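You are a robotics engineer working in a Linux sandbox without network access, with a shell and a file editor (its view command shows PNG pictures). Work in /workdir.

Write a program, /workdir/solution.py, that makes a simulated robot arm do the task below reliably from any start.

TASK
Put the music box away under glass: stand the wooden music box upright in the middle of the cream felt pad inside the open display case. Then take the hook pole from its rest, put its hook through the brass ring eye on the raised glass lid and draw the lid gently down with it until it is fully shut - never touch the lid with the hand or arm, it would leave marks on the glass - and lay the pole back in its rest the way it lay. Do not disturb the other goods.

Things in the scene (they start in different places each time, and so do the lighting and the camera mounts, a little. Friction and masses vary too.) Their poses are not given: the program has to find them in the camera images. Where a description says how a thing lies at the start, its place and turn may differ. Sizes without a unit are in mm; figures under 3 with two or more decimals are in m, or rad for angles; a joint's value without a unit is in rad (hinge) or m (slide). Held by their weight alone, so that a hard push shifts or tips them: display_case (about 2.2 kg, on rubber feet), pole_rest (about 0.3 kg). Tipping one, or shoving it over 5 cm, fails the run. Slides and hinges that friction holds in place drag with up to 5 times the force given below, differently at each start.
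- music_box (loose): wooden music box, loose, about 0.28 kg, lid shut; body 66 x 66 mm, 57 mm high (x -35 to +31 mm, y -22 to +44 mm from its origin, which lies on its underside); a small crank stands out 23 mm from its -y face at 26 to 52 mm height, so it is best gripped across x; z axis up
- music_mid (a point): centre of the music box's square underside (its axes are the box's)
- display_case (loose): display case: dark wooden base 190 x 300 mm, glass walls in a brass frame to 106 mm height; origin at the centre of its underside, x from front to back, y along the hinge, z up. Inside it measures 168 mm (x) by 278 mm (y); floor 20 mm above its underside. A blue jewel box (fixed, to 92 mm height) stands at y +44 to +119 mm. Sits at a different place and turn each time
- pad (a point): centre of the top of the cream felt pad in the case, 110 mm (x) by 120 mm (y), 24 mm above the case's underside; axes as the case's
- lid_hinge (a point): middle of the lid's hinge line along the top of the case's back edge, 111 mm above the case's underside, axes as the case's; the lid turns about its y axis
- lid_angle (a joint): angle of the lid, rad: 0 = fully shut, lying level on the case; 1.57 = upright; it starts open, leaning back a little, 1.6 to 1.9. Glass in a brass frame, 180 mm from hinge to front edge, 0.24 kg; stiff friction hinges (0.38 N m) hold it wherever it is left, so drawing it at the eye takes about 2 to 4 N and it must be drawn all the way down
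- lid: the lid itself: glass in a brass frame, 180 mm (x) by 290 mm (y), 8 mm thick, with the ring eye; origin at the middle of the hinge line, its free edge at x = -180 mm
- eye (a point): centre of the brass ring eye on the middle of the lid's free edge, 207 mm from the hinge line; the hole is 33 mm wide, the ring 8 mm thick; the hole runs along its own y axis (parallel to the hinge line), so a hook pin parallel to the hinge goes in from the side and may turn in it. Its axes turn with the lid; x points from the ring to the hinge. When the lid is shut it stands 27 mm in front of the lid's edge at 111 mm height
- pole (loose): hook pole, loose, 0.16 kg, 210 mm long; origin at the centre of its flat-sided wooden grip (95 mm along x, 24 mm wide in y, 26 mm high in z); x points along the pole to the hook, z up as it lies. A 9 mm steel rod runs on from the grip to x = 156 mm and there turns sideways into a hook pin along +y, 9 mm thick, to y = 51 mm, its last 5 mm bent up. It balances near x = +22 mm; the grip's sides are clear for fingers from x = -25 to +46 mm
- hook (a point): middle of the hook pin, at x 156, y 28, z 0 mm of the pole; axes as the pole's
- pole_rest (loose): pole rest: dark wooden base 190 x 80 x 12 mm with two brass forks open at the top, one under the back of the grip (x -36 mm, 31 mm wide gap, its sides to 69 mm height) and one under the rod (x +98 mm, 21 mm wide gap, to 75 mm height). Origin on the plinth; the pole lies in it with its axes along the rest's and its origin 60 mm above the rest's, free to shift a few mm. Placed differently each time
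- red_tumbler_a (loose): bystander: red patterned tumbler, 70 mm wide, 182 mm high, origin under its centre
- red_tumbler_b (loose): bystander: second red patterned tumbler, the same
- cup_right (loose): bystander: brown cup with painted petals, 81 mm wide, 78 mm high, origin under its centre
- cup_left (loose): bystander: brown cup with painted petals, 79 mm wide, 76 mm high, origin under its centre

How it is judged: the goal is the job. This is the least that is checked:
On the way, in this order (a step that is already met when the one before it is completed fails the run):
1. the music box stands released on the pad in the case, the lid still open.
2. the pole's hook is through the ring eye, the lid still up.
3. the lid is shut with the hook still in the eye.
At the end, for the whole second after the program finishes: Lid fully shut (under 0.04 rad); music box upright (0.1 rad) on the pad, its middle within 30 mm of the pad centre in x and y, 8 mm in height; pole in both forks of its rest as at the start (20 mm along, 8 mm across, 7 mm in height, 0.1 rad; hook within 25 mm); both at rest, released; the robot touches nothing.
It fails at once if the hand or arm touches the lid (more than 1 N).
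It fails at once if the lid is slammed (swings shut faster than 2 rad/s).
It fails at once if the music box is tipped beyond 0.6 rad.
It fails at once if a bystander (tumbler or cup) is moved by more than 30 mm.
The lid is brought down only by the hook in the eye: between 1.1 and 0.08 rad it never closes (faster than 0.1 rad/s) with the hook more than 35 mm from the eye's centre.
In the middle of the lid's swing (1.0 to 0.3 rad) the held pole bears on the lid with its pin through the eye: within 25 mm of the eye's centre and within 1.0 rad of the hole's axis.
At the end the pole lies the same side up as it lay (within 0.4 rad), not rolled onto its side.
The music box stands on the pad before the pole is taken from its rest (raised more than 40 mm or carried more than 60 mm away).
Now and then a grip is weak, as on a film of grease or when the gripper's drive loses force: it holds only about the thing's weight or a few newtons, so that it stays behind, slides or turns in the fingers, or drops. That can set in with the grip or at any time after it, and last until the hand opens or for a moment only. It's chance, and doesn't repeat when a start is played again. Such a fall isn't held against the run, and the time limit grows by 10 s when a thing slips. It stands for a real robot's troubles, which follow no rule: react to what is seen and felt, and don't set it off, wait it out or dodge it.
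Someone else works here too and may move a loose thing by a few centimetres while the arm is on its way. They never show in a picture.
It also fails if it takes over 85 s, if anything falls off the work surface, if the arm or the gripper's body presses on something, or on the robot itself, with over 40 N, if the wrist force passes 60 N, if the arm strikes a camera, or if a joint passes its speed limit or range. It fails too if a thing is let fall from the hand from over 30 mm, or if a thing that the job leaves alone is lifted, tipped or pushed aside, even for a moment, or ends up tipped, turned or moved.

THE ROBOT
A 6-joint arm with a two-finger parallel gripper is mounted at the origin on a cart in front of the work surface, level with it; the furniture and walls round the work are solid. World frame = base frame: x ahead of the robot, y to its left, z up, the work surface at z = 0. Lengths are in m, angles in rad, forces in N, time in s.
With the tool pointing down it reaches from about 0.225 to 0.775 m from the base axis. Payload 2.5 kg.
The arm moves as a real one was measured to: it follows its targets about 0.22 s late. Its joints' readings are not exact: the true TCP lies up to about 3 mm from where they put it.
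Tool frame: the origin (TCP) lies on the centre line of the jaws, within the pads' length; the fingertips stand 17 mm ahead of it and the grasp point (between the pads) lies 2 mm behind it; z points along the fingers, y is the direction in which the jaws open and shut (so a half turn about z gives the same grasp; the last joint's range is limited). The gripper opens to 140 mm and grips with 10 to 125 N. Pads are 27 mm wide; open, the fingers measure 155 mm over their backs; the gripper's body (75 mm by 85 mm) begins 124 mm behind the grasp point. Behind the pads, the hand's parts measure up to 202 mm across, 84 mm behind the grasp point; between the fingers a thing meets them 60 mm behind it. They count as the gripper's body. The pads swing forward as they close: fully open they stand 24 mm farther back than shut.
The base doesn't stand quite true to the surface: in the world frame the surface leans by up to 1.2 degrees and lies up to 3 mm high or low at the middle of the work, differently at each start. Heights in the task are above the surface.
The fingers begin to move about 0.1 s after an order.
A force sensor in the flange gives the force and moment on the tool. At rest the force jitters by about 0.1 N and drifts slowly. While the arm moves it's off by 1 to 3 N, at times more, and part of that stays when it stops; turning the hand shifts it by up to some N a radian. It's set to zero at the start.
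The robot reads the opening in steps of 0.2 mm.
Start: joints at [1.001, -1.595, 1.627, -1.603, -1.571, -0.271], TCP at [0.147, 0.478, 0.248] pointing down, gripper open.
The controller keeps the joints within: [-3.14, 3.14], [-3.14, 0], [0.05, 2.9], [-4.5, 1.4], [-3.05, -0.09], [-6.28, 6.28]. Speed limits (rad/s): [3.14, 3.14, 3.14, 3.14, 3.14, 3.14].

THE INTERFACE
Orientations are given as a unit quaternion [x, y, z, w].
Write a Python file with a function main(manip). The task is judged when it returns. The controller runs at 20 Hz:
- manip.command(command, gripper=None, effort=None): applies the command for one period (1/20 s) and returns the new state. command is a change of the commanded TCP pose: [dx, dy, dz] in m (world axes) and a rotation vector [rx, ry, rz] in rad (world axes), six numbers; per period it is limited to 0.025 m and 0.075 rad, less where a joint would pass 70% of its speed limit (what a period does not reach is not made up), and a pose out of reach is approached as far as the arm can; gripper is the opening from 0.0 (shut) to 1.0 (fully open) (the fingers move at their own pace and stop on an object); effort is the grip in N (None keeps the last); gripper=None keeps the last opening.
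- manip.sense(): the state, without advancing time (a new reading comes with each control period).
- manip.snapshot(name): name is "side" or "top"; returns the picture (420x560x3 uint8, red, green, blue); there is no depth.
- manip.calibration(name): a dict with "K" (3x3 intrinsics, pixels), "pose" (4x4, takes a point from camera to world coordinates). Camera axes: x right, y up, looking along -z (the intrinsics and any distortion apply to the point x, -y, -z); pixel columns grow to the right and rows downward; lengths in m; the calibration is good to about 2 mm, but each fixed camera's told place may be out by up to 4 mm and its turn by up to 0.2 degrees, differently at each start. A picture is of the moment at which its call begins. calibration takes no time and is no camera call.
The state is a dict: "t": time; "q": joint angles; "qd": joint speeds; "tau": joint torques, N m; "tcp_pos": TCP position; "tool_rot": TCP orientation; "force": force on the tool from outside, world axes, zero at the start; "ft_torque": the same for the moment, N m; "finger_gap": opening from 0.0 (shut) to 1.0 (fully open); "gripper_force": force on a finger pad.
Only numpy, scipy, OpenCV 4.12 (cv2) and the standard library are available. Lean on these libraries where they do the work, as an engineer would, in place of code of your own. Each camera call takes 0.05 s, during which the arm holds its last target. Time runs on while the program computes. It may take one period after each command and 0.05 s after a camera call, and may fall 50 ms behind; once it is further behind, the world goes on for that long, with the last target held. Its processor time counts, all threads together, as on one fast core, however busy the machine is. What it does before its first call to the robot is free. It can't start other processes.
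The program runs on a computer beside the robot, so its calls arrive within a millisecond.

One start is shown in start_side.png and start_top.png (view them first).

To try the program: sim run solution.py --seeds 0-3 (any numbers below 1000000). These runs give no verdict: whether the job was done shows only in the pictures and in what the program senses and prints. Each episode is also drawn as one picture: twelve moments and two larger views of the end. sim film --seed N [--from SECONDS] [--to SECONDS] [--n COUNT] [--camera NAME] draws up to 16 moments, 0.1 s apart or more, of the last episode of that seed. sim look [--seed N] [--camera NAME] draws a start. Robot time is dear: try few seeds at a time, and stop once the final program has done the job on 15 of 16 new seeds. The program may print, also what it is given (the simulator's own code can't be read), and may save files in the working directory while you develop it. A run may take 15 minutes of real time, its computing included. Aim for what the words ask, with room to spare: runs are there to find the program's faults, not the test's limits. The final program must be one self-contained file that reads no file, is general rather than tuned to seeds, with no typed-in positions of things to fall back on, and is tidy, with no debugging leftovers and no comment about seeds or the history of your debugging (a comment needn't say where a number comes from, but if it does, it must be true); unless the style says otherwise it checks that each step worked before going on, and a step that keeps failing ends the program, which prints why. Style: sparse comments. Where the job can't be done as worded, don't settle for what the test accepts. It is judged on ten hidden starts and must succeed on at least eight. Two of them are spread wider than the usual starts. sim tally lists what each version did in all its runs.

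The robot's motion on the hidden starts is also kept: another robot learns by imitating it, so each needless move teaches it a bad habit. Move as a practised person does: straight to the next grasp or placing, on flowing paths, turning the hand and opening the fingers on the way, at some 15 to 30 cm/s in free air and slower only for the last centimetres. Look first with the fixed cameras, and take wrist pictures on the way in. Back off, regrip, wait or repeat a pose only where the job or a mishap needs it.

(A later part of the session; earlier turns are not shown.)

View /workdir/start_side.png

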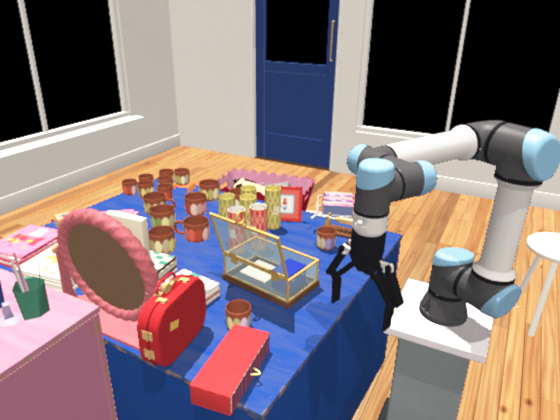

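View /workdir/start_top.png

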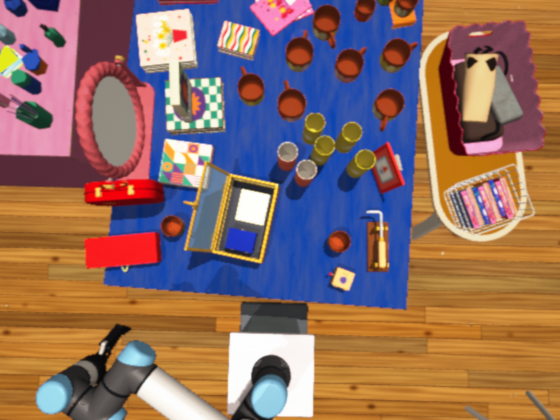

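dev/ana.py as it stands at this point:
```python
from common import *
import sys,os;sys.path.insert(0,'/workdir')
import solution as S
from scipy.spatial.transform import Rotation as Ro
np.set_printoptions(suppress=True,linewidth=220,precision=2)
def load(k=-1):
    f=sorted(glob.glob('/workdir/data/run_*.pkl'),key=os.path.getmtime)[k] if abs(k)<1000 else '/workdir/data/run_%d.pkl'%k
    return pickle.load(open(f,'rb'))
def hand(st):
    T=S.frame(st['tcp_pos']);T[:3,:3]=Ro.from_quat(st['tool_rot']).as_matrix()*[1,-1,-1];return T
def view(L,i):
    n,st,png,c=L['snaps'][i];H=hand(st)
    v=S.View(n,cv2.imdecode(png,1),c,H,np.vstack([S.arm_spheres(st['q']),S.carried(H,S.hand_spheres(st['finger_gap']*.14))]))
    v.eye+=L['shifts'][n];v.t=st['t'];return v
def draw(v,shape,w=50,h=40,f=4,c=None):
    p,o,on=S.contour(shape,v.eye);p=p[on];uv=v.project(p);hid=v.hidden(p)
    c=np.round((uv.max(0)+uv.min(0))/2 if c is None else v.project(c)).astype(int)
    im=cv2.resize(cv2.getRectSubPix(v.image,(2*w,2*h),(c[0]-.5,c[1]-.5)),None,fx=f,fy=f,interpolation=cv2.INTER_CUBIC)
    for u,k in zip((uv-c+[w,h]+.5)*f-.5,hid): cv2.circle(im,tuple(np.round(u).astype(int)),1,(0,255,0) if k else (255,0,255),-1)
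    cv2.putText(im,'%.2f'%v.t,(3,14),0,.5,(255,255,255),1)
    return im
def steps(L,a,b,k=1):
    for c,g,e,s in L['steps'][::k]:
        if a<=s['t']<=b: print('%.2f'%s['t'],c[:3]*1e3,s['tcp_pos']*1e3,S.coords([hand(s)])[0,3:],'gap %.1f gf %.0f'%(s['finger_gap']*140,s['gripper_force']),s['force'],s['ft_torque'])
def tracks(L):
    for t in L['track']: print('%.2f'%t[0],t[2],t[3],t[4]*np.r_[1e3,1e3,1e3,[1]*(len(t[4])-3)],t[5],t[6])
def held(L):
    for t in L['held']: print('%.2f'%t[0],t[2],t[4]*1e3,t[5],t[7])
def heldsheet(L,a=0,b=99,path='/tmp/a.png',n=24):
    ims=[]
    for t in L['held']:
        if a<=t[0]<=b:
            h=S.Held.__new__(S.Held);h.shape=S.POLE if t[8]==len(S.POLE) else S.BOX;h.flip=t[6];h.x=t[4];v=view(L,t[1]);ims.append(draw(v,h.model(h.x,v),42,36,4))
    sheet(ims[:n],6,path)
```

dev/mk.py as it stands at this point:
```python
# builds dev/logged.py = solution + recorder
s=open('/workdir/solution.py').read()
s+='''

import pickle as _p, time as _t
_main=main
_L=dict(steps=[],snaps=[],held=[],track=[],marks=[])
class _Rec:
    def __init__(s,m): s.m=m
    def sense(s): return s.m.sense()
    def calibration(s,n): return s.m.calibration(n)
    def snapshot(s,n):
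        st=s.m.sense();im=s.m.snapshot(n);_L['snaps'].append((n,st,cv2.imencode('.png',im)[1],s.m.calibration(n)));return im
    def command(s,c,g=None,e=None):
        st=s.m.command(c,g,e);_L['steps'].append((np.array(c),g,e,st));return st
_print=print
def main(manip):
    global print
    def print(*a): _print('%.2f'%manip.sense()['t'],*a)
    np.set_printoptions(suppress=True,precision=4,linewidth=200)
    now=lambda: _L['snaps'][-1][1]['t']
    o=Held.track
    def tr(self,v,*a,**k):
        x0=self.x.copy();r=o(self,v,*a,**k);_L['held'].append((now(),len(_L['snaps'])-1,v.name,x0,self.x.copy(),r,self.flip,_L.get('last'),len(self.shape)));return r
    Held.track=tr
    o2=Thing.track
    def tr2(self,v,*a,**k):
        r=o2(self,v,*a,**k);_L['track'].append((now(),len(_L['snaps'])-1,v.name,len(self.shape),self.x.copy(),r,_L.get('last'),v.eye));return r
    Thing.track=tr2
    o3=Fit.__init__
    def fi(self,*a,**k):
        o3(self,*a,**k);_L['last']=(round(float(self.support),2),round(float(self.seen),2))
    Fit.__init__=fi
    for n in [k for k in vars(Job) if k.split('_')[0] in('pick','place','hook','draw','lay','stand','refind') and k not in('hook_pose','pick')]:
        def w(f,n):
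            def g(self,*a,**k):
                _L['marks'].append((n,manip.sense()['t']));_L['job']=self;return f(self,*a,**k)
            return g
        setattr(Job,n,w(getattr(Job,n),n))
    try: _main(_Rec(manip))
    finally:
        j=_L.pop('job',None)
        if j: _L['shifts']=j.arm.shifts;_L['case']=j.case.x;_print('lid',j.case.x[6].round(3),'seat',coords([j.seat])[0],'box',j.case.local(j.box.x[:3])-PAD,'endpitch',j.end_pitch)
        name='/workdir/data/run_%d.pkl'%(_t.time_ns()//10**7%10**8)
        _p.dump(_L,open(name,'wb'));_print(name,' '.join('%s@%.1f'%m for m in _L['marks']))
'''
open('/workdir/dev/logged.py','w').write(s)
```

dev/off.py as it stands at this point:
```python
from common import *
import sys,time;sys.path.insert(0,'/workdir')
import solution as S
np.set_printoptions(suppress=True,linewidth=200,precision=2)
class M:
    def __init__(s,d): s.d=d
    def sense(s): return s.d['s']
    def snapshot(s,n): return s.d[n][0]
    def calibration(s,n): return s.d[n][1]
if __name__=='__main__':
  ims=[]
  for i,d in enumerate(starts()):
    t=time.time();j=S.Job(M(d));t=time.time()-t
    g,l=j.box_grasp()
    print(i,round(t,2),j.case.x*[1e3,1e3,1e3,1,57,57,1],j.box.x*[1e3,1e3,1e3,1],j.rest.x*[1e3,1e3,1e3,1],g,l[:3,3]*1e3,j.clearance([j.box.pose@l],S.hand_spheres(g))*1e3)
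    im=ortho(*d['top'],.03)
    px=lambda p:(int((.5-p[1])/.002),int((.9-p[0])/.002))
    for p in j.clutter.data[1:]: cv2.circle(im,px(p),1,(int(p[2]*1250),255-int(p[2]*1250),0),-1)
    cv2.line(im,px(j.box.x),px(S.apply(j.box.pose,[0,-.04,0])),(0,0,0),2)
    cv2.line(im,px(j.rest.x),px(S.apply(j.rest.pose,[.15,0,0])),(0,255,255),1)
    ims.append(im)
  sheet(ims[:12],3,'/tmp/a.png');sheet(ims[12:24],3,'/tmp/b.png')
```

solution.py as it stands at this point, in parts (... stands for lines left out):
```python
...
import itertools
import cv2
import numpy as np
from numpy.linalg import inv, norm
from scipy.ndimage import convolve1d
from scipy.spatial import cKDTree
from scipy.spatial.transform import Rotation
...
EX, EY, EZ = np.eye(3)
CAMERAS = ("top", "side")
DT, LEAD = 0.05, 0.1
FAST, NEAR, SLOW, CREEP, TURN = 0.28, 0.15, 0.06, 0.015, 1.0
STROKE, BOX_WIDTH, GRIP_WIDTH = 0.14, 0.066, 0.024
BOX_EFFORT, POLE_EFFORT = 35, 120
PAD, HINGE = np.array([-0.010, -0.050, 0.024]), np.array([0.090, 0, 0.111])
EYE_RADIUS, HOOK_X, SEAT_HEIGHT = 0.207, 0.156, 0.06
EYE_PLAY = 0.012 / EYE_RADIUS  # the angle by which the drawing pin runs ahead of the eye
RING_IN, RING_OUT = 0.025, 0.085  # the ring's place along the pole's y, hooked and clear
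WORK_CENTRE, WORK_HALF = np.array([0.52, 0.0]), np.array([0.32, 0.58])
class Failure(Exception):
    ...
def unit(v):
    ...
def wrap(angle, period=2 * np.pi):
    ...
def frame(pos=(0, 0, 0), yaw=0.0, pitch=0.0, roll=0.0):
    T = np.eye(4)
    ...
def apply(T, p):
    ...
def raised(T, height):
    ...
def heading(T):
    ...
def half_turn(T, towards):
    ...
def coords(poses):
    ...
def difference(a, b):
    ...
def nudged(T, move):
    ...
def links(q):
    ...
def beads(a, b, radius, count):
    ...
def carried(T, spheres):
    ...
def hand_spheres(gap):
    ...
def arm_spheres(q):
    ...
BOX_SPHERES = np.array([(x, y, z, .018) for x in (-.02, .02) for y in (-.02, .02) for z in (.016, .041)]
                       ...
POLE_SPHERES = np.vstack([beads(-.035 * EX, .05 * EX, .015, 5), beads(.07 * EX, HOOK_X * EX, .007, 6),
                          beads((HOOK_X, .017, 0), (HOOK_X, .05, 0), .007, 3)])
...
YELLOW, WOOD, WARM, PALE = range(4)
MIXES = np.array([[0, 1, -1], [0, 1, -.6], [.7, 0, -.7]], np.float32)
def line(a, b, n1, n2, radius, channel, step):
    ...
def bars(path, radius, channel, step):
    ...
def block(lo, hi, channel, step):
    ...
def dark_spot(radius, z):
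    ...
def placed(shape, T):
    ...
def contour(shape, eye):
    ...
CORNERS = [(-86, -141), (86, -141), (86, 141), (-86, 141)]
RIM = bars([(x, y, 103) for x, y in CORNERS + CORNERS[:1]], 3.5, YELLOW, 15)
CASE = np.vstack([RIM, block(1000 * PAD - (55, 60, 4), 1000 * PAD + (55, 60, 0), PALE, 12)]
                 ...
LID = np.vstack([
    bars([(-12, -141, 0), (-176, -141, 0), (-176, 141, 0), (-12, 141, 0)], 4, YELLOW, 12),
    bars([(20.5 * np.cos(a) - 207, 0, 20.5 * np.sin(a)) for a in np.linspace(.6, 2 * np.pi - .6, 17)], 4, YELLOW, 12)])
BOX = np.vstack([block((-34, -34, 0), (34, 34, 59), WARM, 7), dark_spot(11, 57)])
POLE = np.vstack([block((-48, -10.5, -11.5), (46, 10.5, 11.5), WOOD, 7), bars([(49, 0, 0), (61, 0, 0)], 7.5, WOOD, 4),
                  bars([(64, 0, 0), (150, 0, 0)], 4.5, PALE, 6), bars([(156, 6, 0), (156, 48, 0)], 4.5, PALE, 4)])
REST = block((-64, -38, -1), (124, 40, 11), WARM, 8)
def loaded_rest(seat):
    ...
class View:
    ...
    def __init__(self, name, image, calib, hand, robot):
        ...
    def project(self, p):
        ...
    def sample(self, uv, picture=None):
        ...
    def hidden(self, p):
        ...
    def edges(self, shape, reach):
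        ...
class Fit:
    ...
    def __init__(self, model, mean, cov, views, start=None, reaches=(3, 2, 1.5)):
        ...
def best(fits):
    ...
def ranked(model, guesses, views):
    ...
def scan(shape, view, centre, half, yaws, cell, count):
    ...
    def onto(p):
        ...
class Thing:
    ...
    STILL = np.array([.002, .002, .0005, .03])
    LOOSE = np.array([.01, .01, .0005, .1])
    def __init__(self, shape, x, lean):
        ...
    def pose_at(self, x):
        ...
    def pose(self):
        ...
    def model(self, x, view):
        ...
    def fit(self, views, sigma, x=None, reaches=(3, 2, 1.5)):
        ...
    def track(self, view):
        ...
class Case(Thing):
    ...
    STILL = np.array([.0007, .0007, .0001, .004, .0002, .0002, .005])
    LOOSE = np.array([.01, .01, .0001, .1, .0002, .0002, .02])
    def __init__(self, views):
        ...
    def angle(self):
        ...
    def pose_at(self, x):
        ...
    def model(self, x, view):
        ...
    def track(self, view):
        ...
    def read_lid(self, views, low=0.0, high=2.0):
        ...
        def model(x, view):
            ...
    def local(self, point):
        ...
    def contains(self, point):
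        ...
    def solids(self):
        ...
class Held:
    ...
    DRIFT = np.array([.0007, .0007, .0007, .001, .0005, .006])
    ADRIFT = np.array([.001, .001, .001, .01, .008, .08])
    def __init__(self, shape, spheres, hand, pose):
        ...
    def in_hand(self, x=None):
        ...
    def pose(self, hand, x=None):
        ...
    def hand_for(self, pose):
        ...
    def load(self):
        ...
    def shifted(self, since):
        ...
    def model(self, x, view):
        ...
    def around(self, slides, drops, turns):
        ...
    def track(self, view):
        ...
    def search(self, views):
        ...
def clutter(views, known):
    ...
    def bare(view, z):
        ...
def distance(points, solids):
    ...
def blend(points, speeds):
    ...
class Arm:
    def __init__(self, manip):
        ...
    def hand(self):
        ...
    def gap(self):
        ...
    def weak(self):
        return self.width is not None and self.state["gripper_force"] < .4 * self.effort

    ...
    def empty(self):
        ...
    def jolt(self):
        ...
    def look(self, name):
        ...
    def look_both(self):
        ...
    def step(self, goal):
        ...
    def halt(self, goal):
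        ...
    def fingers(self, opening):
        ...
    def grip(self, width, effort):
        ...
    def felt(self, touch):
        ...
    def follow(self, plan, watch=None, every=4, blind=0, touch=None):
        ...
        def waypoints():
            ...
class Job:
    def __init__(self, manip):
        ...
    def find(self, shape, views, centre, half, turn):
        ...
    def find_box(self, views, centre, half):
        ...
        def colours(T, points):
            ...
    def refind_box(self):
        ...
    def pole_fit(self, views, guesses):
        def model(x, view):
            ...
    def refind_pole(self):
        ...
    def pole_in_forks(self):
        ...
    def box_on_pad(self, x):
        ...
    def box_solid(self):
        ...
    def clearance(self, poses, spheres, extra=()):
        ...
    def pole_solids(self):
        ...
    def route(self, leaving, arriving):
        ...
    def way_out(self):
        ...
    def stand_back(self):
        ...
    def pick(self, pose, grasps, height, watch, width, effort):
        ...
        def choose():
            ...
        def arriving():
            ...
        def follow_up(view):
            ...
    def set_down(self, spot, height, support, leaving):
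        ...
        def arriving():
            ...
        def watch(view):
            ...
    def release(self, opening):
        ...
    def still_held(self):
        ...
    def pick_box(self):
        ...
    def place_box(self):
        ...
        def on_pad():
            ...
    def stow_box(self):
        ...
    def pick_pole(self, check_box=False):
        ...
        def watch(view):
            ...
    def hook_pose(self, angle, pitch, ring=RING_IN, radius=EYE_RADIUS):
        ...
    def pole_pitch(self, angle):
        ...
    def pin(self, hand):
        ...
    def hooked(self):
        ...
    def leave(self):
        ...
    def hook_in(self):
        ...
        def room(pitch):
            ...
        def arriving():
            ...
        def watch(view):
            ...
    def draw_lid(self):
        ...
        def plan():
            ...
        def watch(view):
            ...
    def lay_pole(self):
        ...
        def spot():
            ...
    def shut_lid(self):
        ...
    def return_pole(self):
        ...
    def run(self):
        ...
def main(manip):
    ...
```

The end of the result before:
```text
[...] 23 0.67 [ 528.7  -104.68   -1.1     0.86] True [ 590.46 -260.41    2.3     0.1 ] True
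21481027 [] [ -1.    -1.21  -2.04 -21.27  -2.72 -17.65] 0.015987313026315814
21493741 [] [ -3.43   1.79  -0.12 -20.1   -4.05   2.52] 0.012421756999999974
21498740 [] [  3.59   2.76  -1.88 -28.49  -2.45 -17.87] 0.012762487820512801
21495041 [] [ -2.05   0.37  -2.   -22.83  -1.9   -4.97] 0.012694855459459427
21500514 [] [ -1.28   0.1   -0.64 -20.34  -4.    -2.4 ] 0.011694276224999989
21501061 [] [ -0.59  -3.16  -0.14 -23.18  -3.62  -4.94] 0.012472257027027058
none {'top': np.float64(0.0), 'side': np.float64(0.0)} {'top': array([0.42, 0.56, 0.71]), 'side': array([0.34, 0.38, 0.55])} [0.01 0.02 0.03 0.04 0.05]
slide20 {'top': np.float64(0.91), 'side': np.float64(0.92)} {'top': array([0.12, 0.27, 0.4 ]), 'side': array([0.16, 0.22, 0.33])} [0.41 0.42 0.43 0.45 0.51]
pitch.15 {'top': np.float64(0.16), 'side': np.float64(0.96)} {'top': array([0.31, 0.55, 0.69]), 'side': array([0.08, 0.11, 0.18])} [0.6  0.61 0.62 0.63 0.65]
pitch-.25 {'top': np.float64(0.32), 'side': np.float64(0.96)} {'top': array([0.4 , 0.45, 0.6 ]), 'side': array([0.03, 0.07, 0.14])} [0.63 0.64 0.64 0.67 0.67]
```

```bash
cd /workdir; python3 dev/mk.py; sim run dev/logged.py --seeds 2-9 | grep -v drawn
```

```text
seed 2: ran (26.06 s, 0.96 s of it while the program computed)
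  peaks (forces smoothed over 0.04 s; joint_speed as a share of its limit): {'wrist_N': 12.25, 'joint_speed': 0.3}; upsets: ['music_box was moved 19 mm at 3.2 s']
  printed:
    24.70 done: box on the pad, lid shut, pole in its rest
    lid 0.004 seat [-0.0006  0.0004  0.0597 -0.0163  0.0052  0.0724] box [ 0.0001 -0.0004 -0.    ] endpitch 0.45
    /workdir/data/run_21561786.pkl pick_box@0.9 place_box@4.8 pick_pole@8.4 hook_in@11.8 draw_lid@15.9 lay_pole@19.8 refind_pole@24.6
seed 3: ran (25.84 s, 0.94 s of it while the program computed)
  peaks (forces smoothed over 0.04 s; joint_speed as a share of its limit): {'wrist_N': 11.94, 'joint_speed': 0.4}; upsets: ['music_box was moved 25 mm at 3.2 s']
  printed:
    24.47 done: box on the pad, lid shut, pole in its rest
    lid 0.001 seat [-0.0004  0.0011  0.0598 -0.0116 -0.0061 -0.0178] box [ 0.0004  0.0001 -0.    ] endpitch 0.45
    /workdir/data/run_21556825.pkl pick_box@1.0 place_box@5.2 pick_pole@8.8 hook_in@12.2 draw_lid@16.1 lay_pole@19.6 refind_pole@24.4
seed 4: ran (25.7 s, 0.95 s of it while the program computed)
  peaks (forces smoothed over 0.04 s; joint_speed as a share of its limit): {'wrist_N': 12.98, 'joint_speed': 0.36}
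  printed:
    24.32 done: box on the pad, lid shut, pole in its rest
    lid 0.006 seat [-0.0015 -0.      0.0588 -0.0033 -0.0109  0.0813] box [ 0.0008 -0.0007  0.    ] endpitch 0.45
    /workdir/data/run_21557682.pkl pick_box@1.0 place_box@4.9 pick_pole@8.7 hook_in@12.0 draw_lid@15.9 lay_pole@19.7 refind_pole@24.2
seed 5: ran (26.63 s, 0.98 s of it while the program computed)
  peaks (forces smoothed over 0.04 s; joint_speed as a share of its limit): {'wrist_N': 13.72, 'joint_speed': 0.5}
  printed:
    25.24 done: box on the pad, lid shut, pole in its rest
    lid 0.002 seat [-0.002   0.0012  0.0598 -0.0022 -0.0016  0.0395] box [ 0.0005 -0.0002 -0.    ] endpitch 0.45
    /workdir/data/run_21557993.pkl pick_box@0.9 place_box@4.9 pick_pole@8.7 hook_in@12.0 draw_lid@16.4 lay_pole@20.0 refind_pole@25.1
seed 6: ran (28.07 s, 1.07 s of it while the program computed)
  peaks (forces smoothed over 0.04 s; joint_speed as a share of its limit): {'wrist_N': 22.39, 'joint_speed': 0.29}
  printed:
    11.95 shutting the lid: weak grip
    26.70 done: box on the pad, lid shut, pole in its rest
    lid 0.004 seat [-0.0001  0.0013  0.0601 -0.0095 -0.0064  0.0122] box [ 0.0006 -0.0006  0.    ] endpitch 0.45
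    /workdir/data/run_21564838.pkl pick_box@0.9 place_box@4.8 pick_pole@8.5 hook_in@11.6 lay_pole@12.3 pick_pole@13.3 hook_in@14.2 draw_lid@17.9 lay_pole@21.9 refind_pole@26.6
seed 7: ran (26.32 s, 0.97 s of it while the program computed)
  peaks (forces smoothed over 0.04 s; joint_speed as a share of its limit): {'wrist_N': 24.09, 'joint_speed': 0.29}
  printed:
    24.97 done: box on the pad, lid shut, pole in its rest
    lid -0.001 seat [-0.0006  0.0011  0.0594 -0.0127 -0.0001  0.0077] box [ 0.0007 -0.0004 -0.    ] endpitch 0.45
    /workdir/data/run_21566167.pkl pick_box@1.0 place_box@5.1 pick_pole@8.8 hook_in@12.4 draw_lid@16.6 lay_pole@20.3 refind_pole@24.9
seed 8: ran (26.9 s, 0.95 s of it while the program computed)
  peaks (forces smoothed over 0.04 s; joint_speed as a share of its limit): {'wrist_N': 18.48, 'joint_speed': 0.26}; upsets: ['music_box was moved 16 mm at 3.6 s']
  printed:
    25.53 done: box on the pad, lid shut, pole in its rest
    lid 0.01 seat [-0.0011  0.0008  0.0592 -0.0152 -0.0099  0.0059] box [ 0.0003 -0.0004  0.    ] endpitch 0.45
    /workdir/data/run_21572613.pkl pick_box@1.0 place_box@5.2 pick_pole@8.8 hook_in@12.3 draw_lid@16.4 lay_pole@20.3 refind_pole@25.4
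seed 9: ran (26.65 s, 0.9 s of it while the program computed)
  peaks (forces smoothed over 0.04 s; joint_speed as a share of its limit): {'wrist_N': 12.09, 'joint_speed': 0.53}; upsets: ['music_box was moved 22 mm at 3.1 s']
  printed:
    25.27 done: box on the pad, lid shut, pole in its rest
    lid 0.007 seat [-0.003   0.0007  0.061  -0.0203  0.0064  0.0289] box [ 0.0004 -0.0005  0.    ] endpitch 0.45
    /workdir/data/run_21575627.pkl pick_box@0.9 place_box@4.7 pick_pole@8.6 hook_in@12.1 draw_lid@16.4 lay_pole@20.2 refind_pole@25.2
8 run
```

```bash
cd /workdir/dev; cat >> ana.py <<'E'
def plot(ks,path='/tmp/a.png'):
    rows=[]
    for k in ks:
        L=load(k);st=[s[3] for s in L['steps']];t=np.array([s['t'] for s in st]);p=np.array([s['tcp_pos'] for s in st]);F=np.array([s['force'] for s in st])
        v=np.r_[0,np.linalg.norm(np.diff(p,axis=0),axis=1)/np.diff(t)];im=np.full((260,1800,3),255,np.uint8);sx=1800/max(t[-1],27)
        for y in (.1,.2,.3): cv2.line(im,(0,int(250-y*650)),(1800,int(250-y*650)),(220,220,220))
        for n,m in L['marks']: cv2.line(im,(int(m*sx),0),(int(m*sx),260),(180,180,180));cv2.putText(im,'%s %.1f'%(n,m),(int(m*sx),12),0,.4,(0,0,0))
        for y,c in((v,(255,0,0)),(p[:,2],(0,0,255)),(np.array([s['finger_gap']*.14 for s in st]),(0,160,0)),(np.linalg.norm(F-np.roll(F,5,0),axis=1)/100,(0,0,0))):
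            cv2.polylines(im,[np.c_[t*sx,250-y*650].astype(np.int32)],False,c,1,cv2.LINE_AA)
        rows.append(im)
    sheet(rows,1,path)
E
python3 -c "
from ana import *
plot([21561786,21557993,21564838,21566167,21575627]);L=load(21564838);steps(L,11.5,14.4)"
```

View /tmp/a.png

```text
11.50 [0. 0. 0.] [ 551.24 -195.32   64.55] [0.1  0.01 0.  ] gap 23.1 gf 23 [  0.93 -11.79  15.85] [-0.8   0.79  0.05]
11.55 [0. 0. 0.] [ 551.52 -195.58   65.07] [0.1  0.01 0.  ] gap 19.7 gf 117 [ 3.1  -4.99  6.3 ] [-0.08  0.09  0.18]
11.60 [0. 0. 0.] [ 551.52 -195.58   65.05] [0.1  0.01 0.  ] gap 19.7 gf 117 [ 2.85 -4.85  6.5 ] [-0.07  0.11  0.19]
11.65 [0.   0.   0.63] [ 551.52 -195.59   65.05] [0.1  0.01 0.  ] gap 19.7 gf 117 [ 2.94 -4.99  6.63] [-0.07  0.09  0.19]
11.70 [0.   0.   1.44] [ 551.52 -195.56   65.07] [0.1  0.01 0.  ] gap 19.7 gf 118 [ 3.71 -4.91  5.22] [-0.11 -0.18  0.11]
11.75 [0.   0.   2.65] [ 551.44 -195.5    65.14] [0.1  0.01 0.  ] gap 20.8 gf 87 [ 3.63 -5.25  0.  ] [-0.2  -0.15  0.22]
11.80 [0.  0.  3.9] [ 551.13 -195.32   65.31] [0.1  0.01 0.01] gap 22.8 gf 33 [ 3.54 -5.16 -1.65] [-0.15 -0.1   0.21]
11.85 [-0.05  0.03 -5.47] [ 551.02 -195.27   66.28] [0.1  0.01 0.01] gap 22.9 gf 29 [ 3.66 -4.91 -1.81] [-0.15 -0.1   0.19]
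11.90 [0. 0. 0.] [ 551.12 -195.32   67.6 ] [0.1  0.01 0.01] gap 22.9 gf 28 [ 2.47 -5.03 -0.83] [-0.15 -0.12  0.18]
11.95 [0. 0. 0.] [ 551.2  -195.36   68.11] [0.1  0.01 0.  ] gap 22.9 gf 28 [ 3.18 -5.24 -1.63] [-0.15 -0.13  0.18]
12.25 [0. 0. 0.] [ 551.05 -195.27   67.59] [0.1  0.01 0.01] gap 22.9 gf 28 [ 2.74 -5.26 -1.82] [-0.17 -0.11  0.18]
12.40 [ 0.01  0.01 -0.09] [ 551.05 -195.27   67.53] [0.1  0.01 0.01] gap 22.9 gf 28 [ 2.46 -5.15 -1.59] [-0.17 -0.11  0.19]
12.45 [ 0.03  0.01 -0.21] [ 551.05 -195.27   67.51] [0.1  0.01 0.01] gap 22.9 gf 28 [ 2.48 -5.28 -1.5 ] [-0.17 -0.11  0.19]
12.50 [ 0.06  0.03 -0.39] [ 551.06 -195.26   67.48] [0.1  0.01 0.01] gap 22.9 gf 28 [ 2.71 -5.17 -1.39] [-0.18 -0.1   0.19]
12.55 [ 0.09  0.04 -0.58] [ 551.08 -195.25   67.39] [0.1  0.01 0.01] gap 22.9 gf 28 [ 3.05 -5.37 -1.21] [-0.19 -0.12  0.19]
12.60 [ 0.11  0.05 -0.73] [ 551.12 -195.22   67.23] [0.1  0.01 0.01] gap 22.9 gf 28 [ 2.96 -5.45 -1.33] [-0.17 -0.12  0.2 ]
12.65 [ 0.13  0.05 -0.81] [ 551.16 -195.23   66.95] [0.1  0.01 0.01] gap 22.9 gf 28 [ 2.81 -5.58 -1.35] [-0.17 -0.13  0.2 ]
12.70 [ 0.13  0.05 -0.82] [ 551.22 -195.21   66.54] [0.1  0.01 0.01] gap 22.9 gf 28 [ 2.67 -5.48 -1.63] [-0.18 -0.12  0.2 ]
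12.75 [ 0.12  0.05 -0.79] [ 551.3  -195.19   66.02] [0.1  0.01 0.01] gap 22.9 gf 28 [ 2.81 -5.38 -1.73] [-0.17 -0.13  0.2 ]
12.80 [ 0.12  0.05 -0.75] [ 551.39 -195.15   65.4 ] [0.1  0.01 0.01] gap 22.9 gf 28 [ 2.67 -5.34 -1.56] [-0.17 -0.13  0.2 ]
12.85 [ 0.12  0.05 -0.74] [ 551.51 -195.11   64.73] [0.1  0.01 0.01] gap 22.9 gf 28 [ 1.89 -4.91  2.33] [-0.02  0.14  0.17]
12.90 [-0.7  -0.1   3.47] [ 551.74 -195.12   64.25] [0.1  0.01 0.  ] gap 22.9 gf 28 [ 2.29 -3.92  2.96] [0.08 0.1  0.18]
12.95 [0. 0. 0.] [ 551.84 -195.09   63.85] [0.1  0.01 0.  ] gap 22.9 gf 28 [ 3.08 -4.64  2.83] [-0.09 -0.08  0.19]
13.00 [0. 0. 0.] [ 551.76 -195.07   63.92] [0.1  0.01 0.  ] gap 22.9 gf 28 [ 3.08 -4.96 -0.96] [-0.18 -0.18  0.19]
13.05 [0. 0. 0.] [ 551.52 -195.01   64.05] [0.1  0.01 0.01] gap 22.9 gf 28 [ 3.42 -4.96 -1.96] [-0.15 -0.13  0.19]
13.10 [0. 0. 0.] [ 551.45 -195.     64.32] [0.1  0.01 0.01] gap 22.9 gf 28 [ 3.11 -5.32 -1.79] [-0.16 -0.13  0.2 ]
13.15 [0. 0. 0.] [ 551.45 -195.03   64.62] [0.1  0.01 0.01] gap 32.9 gf 0 [ 3.44 -4.86 -0.3 ] [-0.14 -0.13  0.19]
13.20 [0. 0. 0.] [ 551.47 -195.05   64.85] [0.1  0.01 0.01] gap 45.4 gf 0 [ 3.24 -4.92 -0.39] [-0.14 -0.12  0.2 ]
13.25 [0. 0. 0.] [ 551.44 -195.05   64.98] [0.1  0.01 0.01] gap 49.9 gf 0 [ 3.13 -5.2  -0.43] [-0.16 -0.13  0.2 ]
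13.30 [0. 0. 0.] [ 551.42 -195.04   65.06] [0.1  0.01 0.01] gap 50.1 gf 0 [ 3.4  -5.2  -0.37] [-0.16 -0.13  0.2 ]
13.35 [-0.02 -0.04 -0.07] [ 551.4  -195.04   65.11] [0.1  0.01 0.01] gap 50.1 gf 0 [ 3.29 -5.23 -0.36] [-0.15 -0.13  0.2 ]
13.40 [-0.03 -0.06 -0.12] [ 551.39 -195.04   65.14] [0.1  0.01 0.01] gap 50.1 gf 0 [ 3.43 -5.18 -0.47] [-0.15 -0.13  0.2 ]
13.45 [-0.04 -0.08 -0.16] [ 551.38 -195.06   65.14] [0.1  0.01 0.01] gap 60.0 gf 0 [ 3.46 -5.23 -0.21] [-0.14 -0.13  0.2 ]
13.50 [-0.04 -0.08 -0.17] [ 551.37 -195.08   65.11] [0.1  0.01 0.01] gap 69.3 gf 0 [ 3.2  -5.24 -0.26] [-0.15 -0.13  0.2 ]
13.55 [-0.03 -0.07 -0.13] [ 551.35 -195.11   65.04] [0.1  0.01 0.01] gap 69.9 gf 0 [ 3.1  -5.43 -0.37] [-0.16 -0.13  0.21]
13.60 [-0.02 -0.04 -0.07] [ 551.32 -195.18   64.95] [0.1  0.01 0.01] gap 70.1 gf 0 [ 3.37 -5.4  -0.18] [-0.17 -0.12  0.21]
13.65 [-0.   -0.01 -0.01] [ 551.28 -195.22   64.83] [0.1  0.01 0.01] gap 70.1 gf 0 [ 3.37 -5.54 -0.11] [-0.17 -0.13  0.21]
13.70 [0.01 0.01 0.03] [ 551.25 -195.27   64.72] [0.1  0.01 0.  ] gap 70.1 gf 0 [ 3.14 -5.49 -0.24] [-0.17 -0.12  0.2 ]
13.75 [0.01 0.01 0.02] [ 551.22 -195.31   64.65] [0.1  0.01 0.  ] gap 70.1 gf 0 [ 3.53 -5.48  0.11] [-0.16 -0.12  0.2 ]
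13.80 [0. 0. 0.] [ 551.21 -195.34   64.59] [0.1  0.01 0.  ] gap 70.1 gf 0 [ 3.19 -5.57  0.  ] [-0.18 -0.11  0.2 ]
13.85 [0. 0. 0.] [ 551.2  -195.36   64.57] [0.1  0.01 0.  ] gap 70.1 gf 0 [ 3.18 -5.35 -0.07] [-0.19 -0.12  0.21]
13.90 [0. 0. 0.] [ 551.19 -195.36   64.55] [0.1  0.01 0.  ] gap 70.1 gf 0 [ 3.25 -5.43  0.25] [-0.17 -0.13  0.21]
13.95 [0. 0. 0.] [ 551.2  -195.37   64.53] [0.1  0.01 0.  ] gap 60.1 gf 0 [ 3.04 -5.46 -0.17] [-0.18 -0.12  0.21]
14.00 [0. 0. 0.] [ 551.19 -195.38   64.53] [0.1  0.01 0.  ] gap 47.6 gf 0 [ 3.21 -5.46 -0.4 ] [-0.17 -0.13  0.21]
14.05 [0. 0. 0.] [ 551.19 -195.38   64.52] [0.1  0.01 0.  ] gap 35.2 gf 0 [ 3.29 -5.5  -0.16] [-0.18 -0.12  0.21]
14.10 [0. 0. 0.] [ 551.2  -195.36   64.52] [0.1  0.01 0.  ] gap 23.1 gf 24 [ 1.05 -3.67 13.98] [-0.13  0.39  0.08]
14.15 [0. 0. 0.] [ 551.5  -195.59   65.05] [0.1  0.01 0.  ] gap 19.7 gf 117 [ 2.94 -5.32  5.49] [-0.1   0.05  0.17]
14.20 [0. 0. 0.] [ 551.49 -195.59   65.03] [0.1  0.01 0.  ] gap 19.7 gf 117 [ 3.01 -5.12  5.98] [-0.12  0.07  0.18]
14.25 [0.   0.   0.63] [ 551.49 -195.59   65.03] [0.1  0.01 0.  ] gap 19.7 gf 117 [ 2.93 -5.49  5.95] [-0.12  0.06  0.18]
14.30 [0.   0.   1.44] [ 551.49 -195.59   65.06] [0.1  0.01 0.  ] gap 19.7 gf 117 [ 3.45 -5.65  4.4 ] [-0.23 -0.12  0.2 ]
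14.35 [0.   0.   2.65] [ 551.39 -195.53   65.13] [0.1  0.01 0.  ] gap 19.7 gf 117 [ 3.9  -5.78  0.65] [-0.27 -0.25  0.21]
14.40 [-0.   0.   3.9] [ 551.15 -195.36   65.37] [0.1  0.01 0.  ] gap 19.7 gf 117 [ 2.94 -5.27 -2.19] [-0.16 -0.1   0.19]
```

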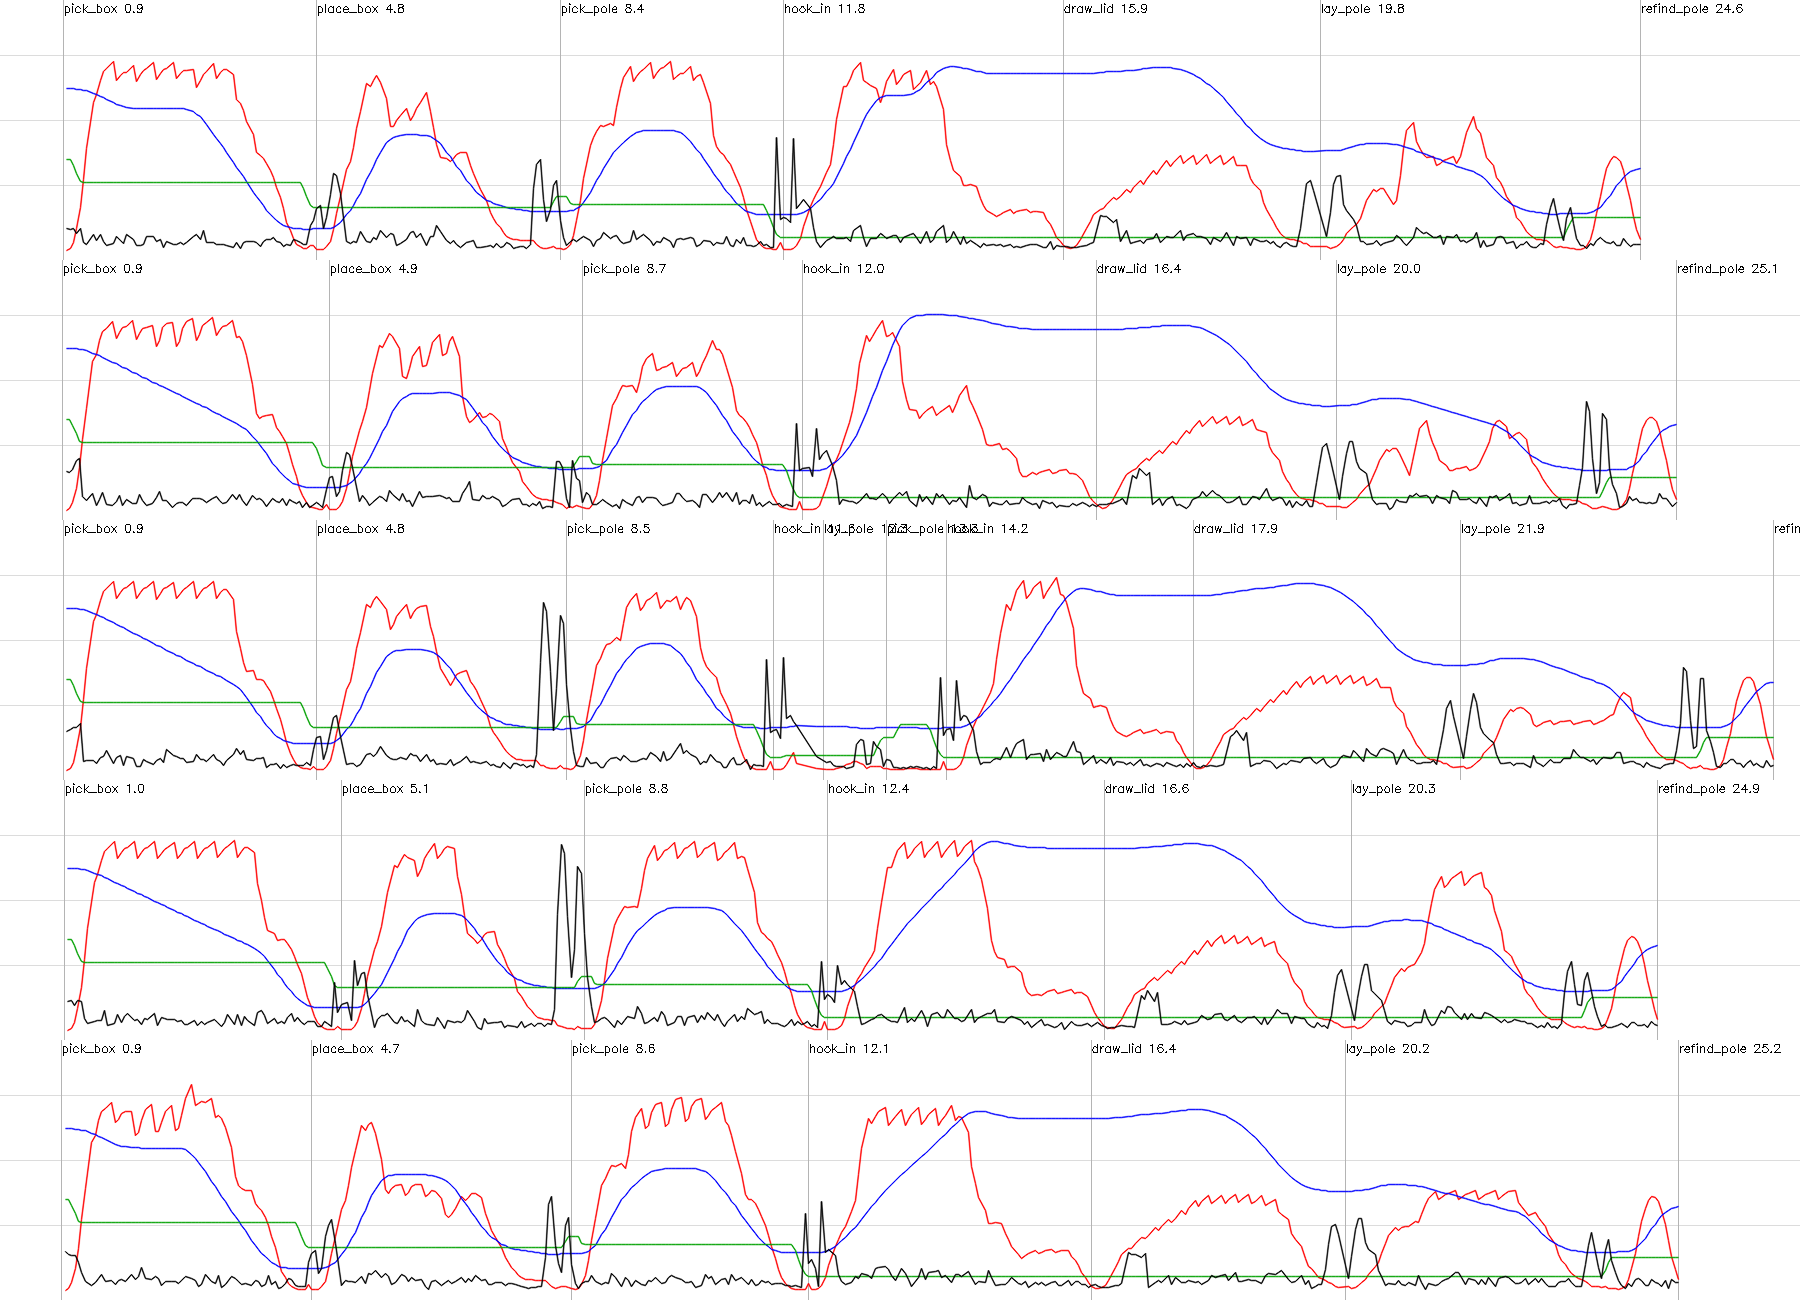

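```bash
cd /workdir; sed -i 's/< .4 \* self.effort/< .6 * self.effort/' solution.py; python3 - <<'E'
m=open('dev/mk.py').read()
m=m.replace("s=open('/workdir/solution.py').read()","import sys\ns=open('/workdir/solution.py').read()+'\\n_FAULT=%s\\n'%(sys.argv[1] if len(sys.argv)>1 else None)")
m=m.replace('''        st=s.m.command(c,g,e);''','''        t=s.m.sense()['t'];hide=False
        if _FAULT and not _L.get('over'):
            phase,delay,force,dur,hidden=_FAULT
            t0=[m[1] for m in _L['marks'] if m[0]==phase]
            if t0 and t>=t0[0]+delay:
                cur=s.m.sense()
                if g>0 or t>t0[0]+delay+dur: _L['over']=1
                else:
                    if 'g' not in _L:
                        _L['g']=(.066 if phase=='place_box' else .024)-force*.00004+(.004 if force==0 else 0);_print('fault at',t);_L['n']=0
                    _L['n']+=1
                    if _L['n']>4 and force: _L['g']+=np.clip((cur['gripper_force']-force)*.000008,-.0002,.0002)
                    _L['z']=_L.get('z',0)+1 if cur['gripper_force']==0 else 0
                    if _L['z']>5: _L['over']=1
                    g=_L['g']/.14;hide=hidden
        s.hide=hide
        st=s.m.command(c,g,e)
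        _L.setdefault('gf',[]).append((st['t'],st['gripper_force']))
        if hide: st=dict(st,gripper_force=e)
        ''')
m=m.replace("def sense(s): return s.m.sense()","def sense(s): return dict(s.m.sense(),gripper_force=120) if getattr(s,'hide',0) else s.m.sense()")
m=m.replace("open('/workdir/dev/logged.py','w')","open('/workdir/dev/%s.py'%('fault' if len(sys.argv)>1 else 'logged'),'w')")
open('dev/mk.py','w').write(m)
E
cat > dev/f.sh <<'E'
cd /workdir; python3 dev/mk.py "$2"; echo "== $2"; sim run dev/fault.py --seeds $1 | grep -v '^1 run'
E
bash dev/f.sh 10 "('place_box',0.95,0,0.35,False)"; bash dev/f.sh 11 "('draw_lid',-0,1.8,99,True)"; bash dev/f.sh 12 "('lay_pole',1.9,0,0.35,False)"
```

```text
== ('place_box',0.95,0,0.35,False)
seed 10: ran (31.67 s, 1.07 s of it while the program computed)
  peaks (forces smoothed over 0.04 s; joint_speed as a share of its limit): {'wrist_N': 16.89, 'joint_speed': 0.43}
  printed:
    fault at 5.9
    6.20 carrying the music box: weak grip
    6.78 carrying the music box: lost
    7.28 music box: it left the fingers
    30.32 done: box on the pad, lid shut, pole in its rest
    lid 0.004 seat [-0.0005  0.0001  0.059  -0.0049 -0.0065  0.0452] box [ 0.0003 -0.0003  0.    ] endpitch 0.45
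    /workdir/data/run_21587814.pkl pick_box@0.9 place_box@4.9 refind_box@7.3 stand_back@7.4 pick_box@8.7 place_box@10.8 pick_pole@14.3 hook_in@17.7 draw_lid@21.5 lay_pole@25.4 refind_pole@30.2
seed 10 drawn, picture: /workdir/pics/film_42_10.png
== ('draw_lid',-0,1.8,99,True)
seed 11: ran (25.06 s, 2.06 s of it while the program computed)
  peaks (forces smoothed over 0.04 s; joint_speed as a share of its limit): {'wrist_N': 25.73, 'joint_speed': 0.36}
  printed:
    fault at 15.0417
    15.89 shutting the lid: slip
    17.80 laying the pole down: slip
    18.66 laying the pole down: slip
    20.41 laying the pole down: slip
    21.20 laying the pole down: weak grip
    23.76 stopped: the pole is not to be seen lying right side up
    lid 1.64 seat [-0.0354  0.      0.06    0.      0.      0.    ] box [ 0.0002 -0.0006 -0.    ] endpitch 0.45
    /workdir/data/run_21595677.pkl pick_box@0.9 place_box@5.1 pick_pole@8.8 hook_in@11.6 draw_lid@15.0 lay_pole@16.3 refind_pole@21.6 stand_back@21.6
seed 11 drawn, picture: /workdir/pics/film_43_11.png
== ('lay_pole',1.9,0,0.35,False)
seed 12: ran (27.41 s, 1.66 s of it while the program computed)
  peaks (forces smoothed over 0.04 s; joint_speed as a share of its limit): {'wrist_N': 13.4, 'joint_speed': 0.44}
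  printed:
    fault at 22.2083
    22.51 laying the pole down: weak grip
    23.10 laying the pole down: lost
    26.11 stopped: the pole is not to be seen lying right side up
    lid 0.005 seat [ 0.   -0.    0.06  0.    0.   -0.  ] box [ 0.0003 -0.0004 -0.    ] endpitch 0.85
    /workdir/data/run_21600898.pkl pick_box@0.9 place_box@4.8 pick_pole@8.8 hook_in@12.5 draw_lid@16.8 lay_pole@20.2 refind_pole@23.4 stand_back@23.6
seed 12 drawn, picture: /workdir/pics/film_44_12.png
```

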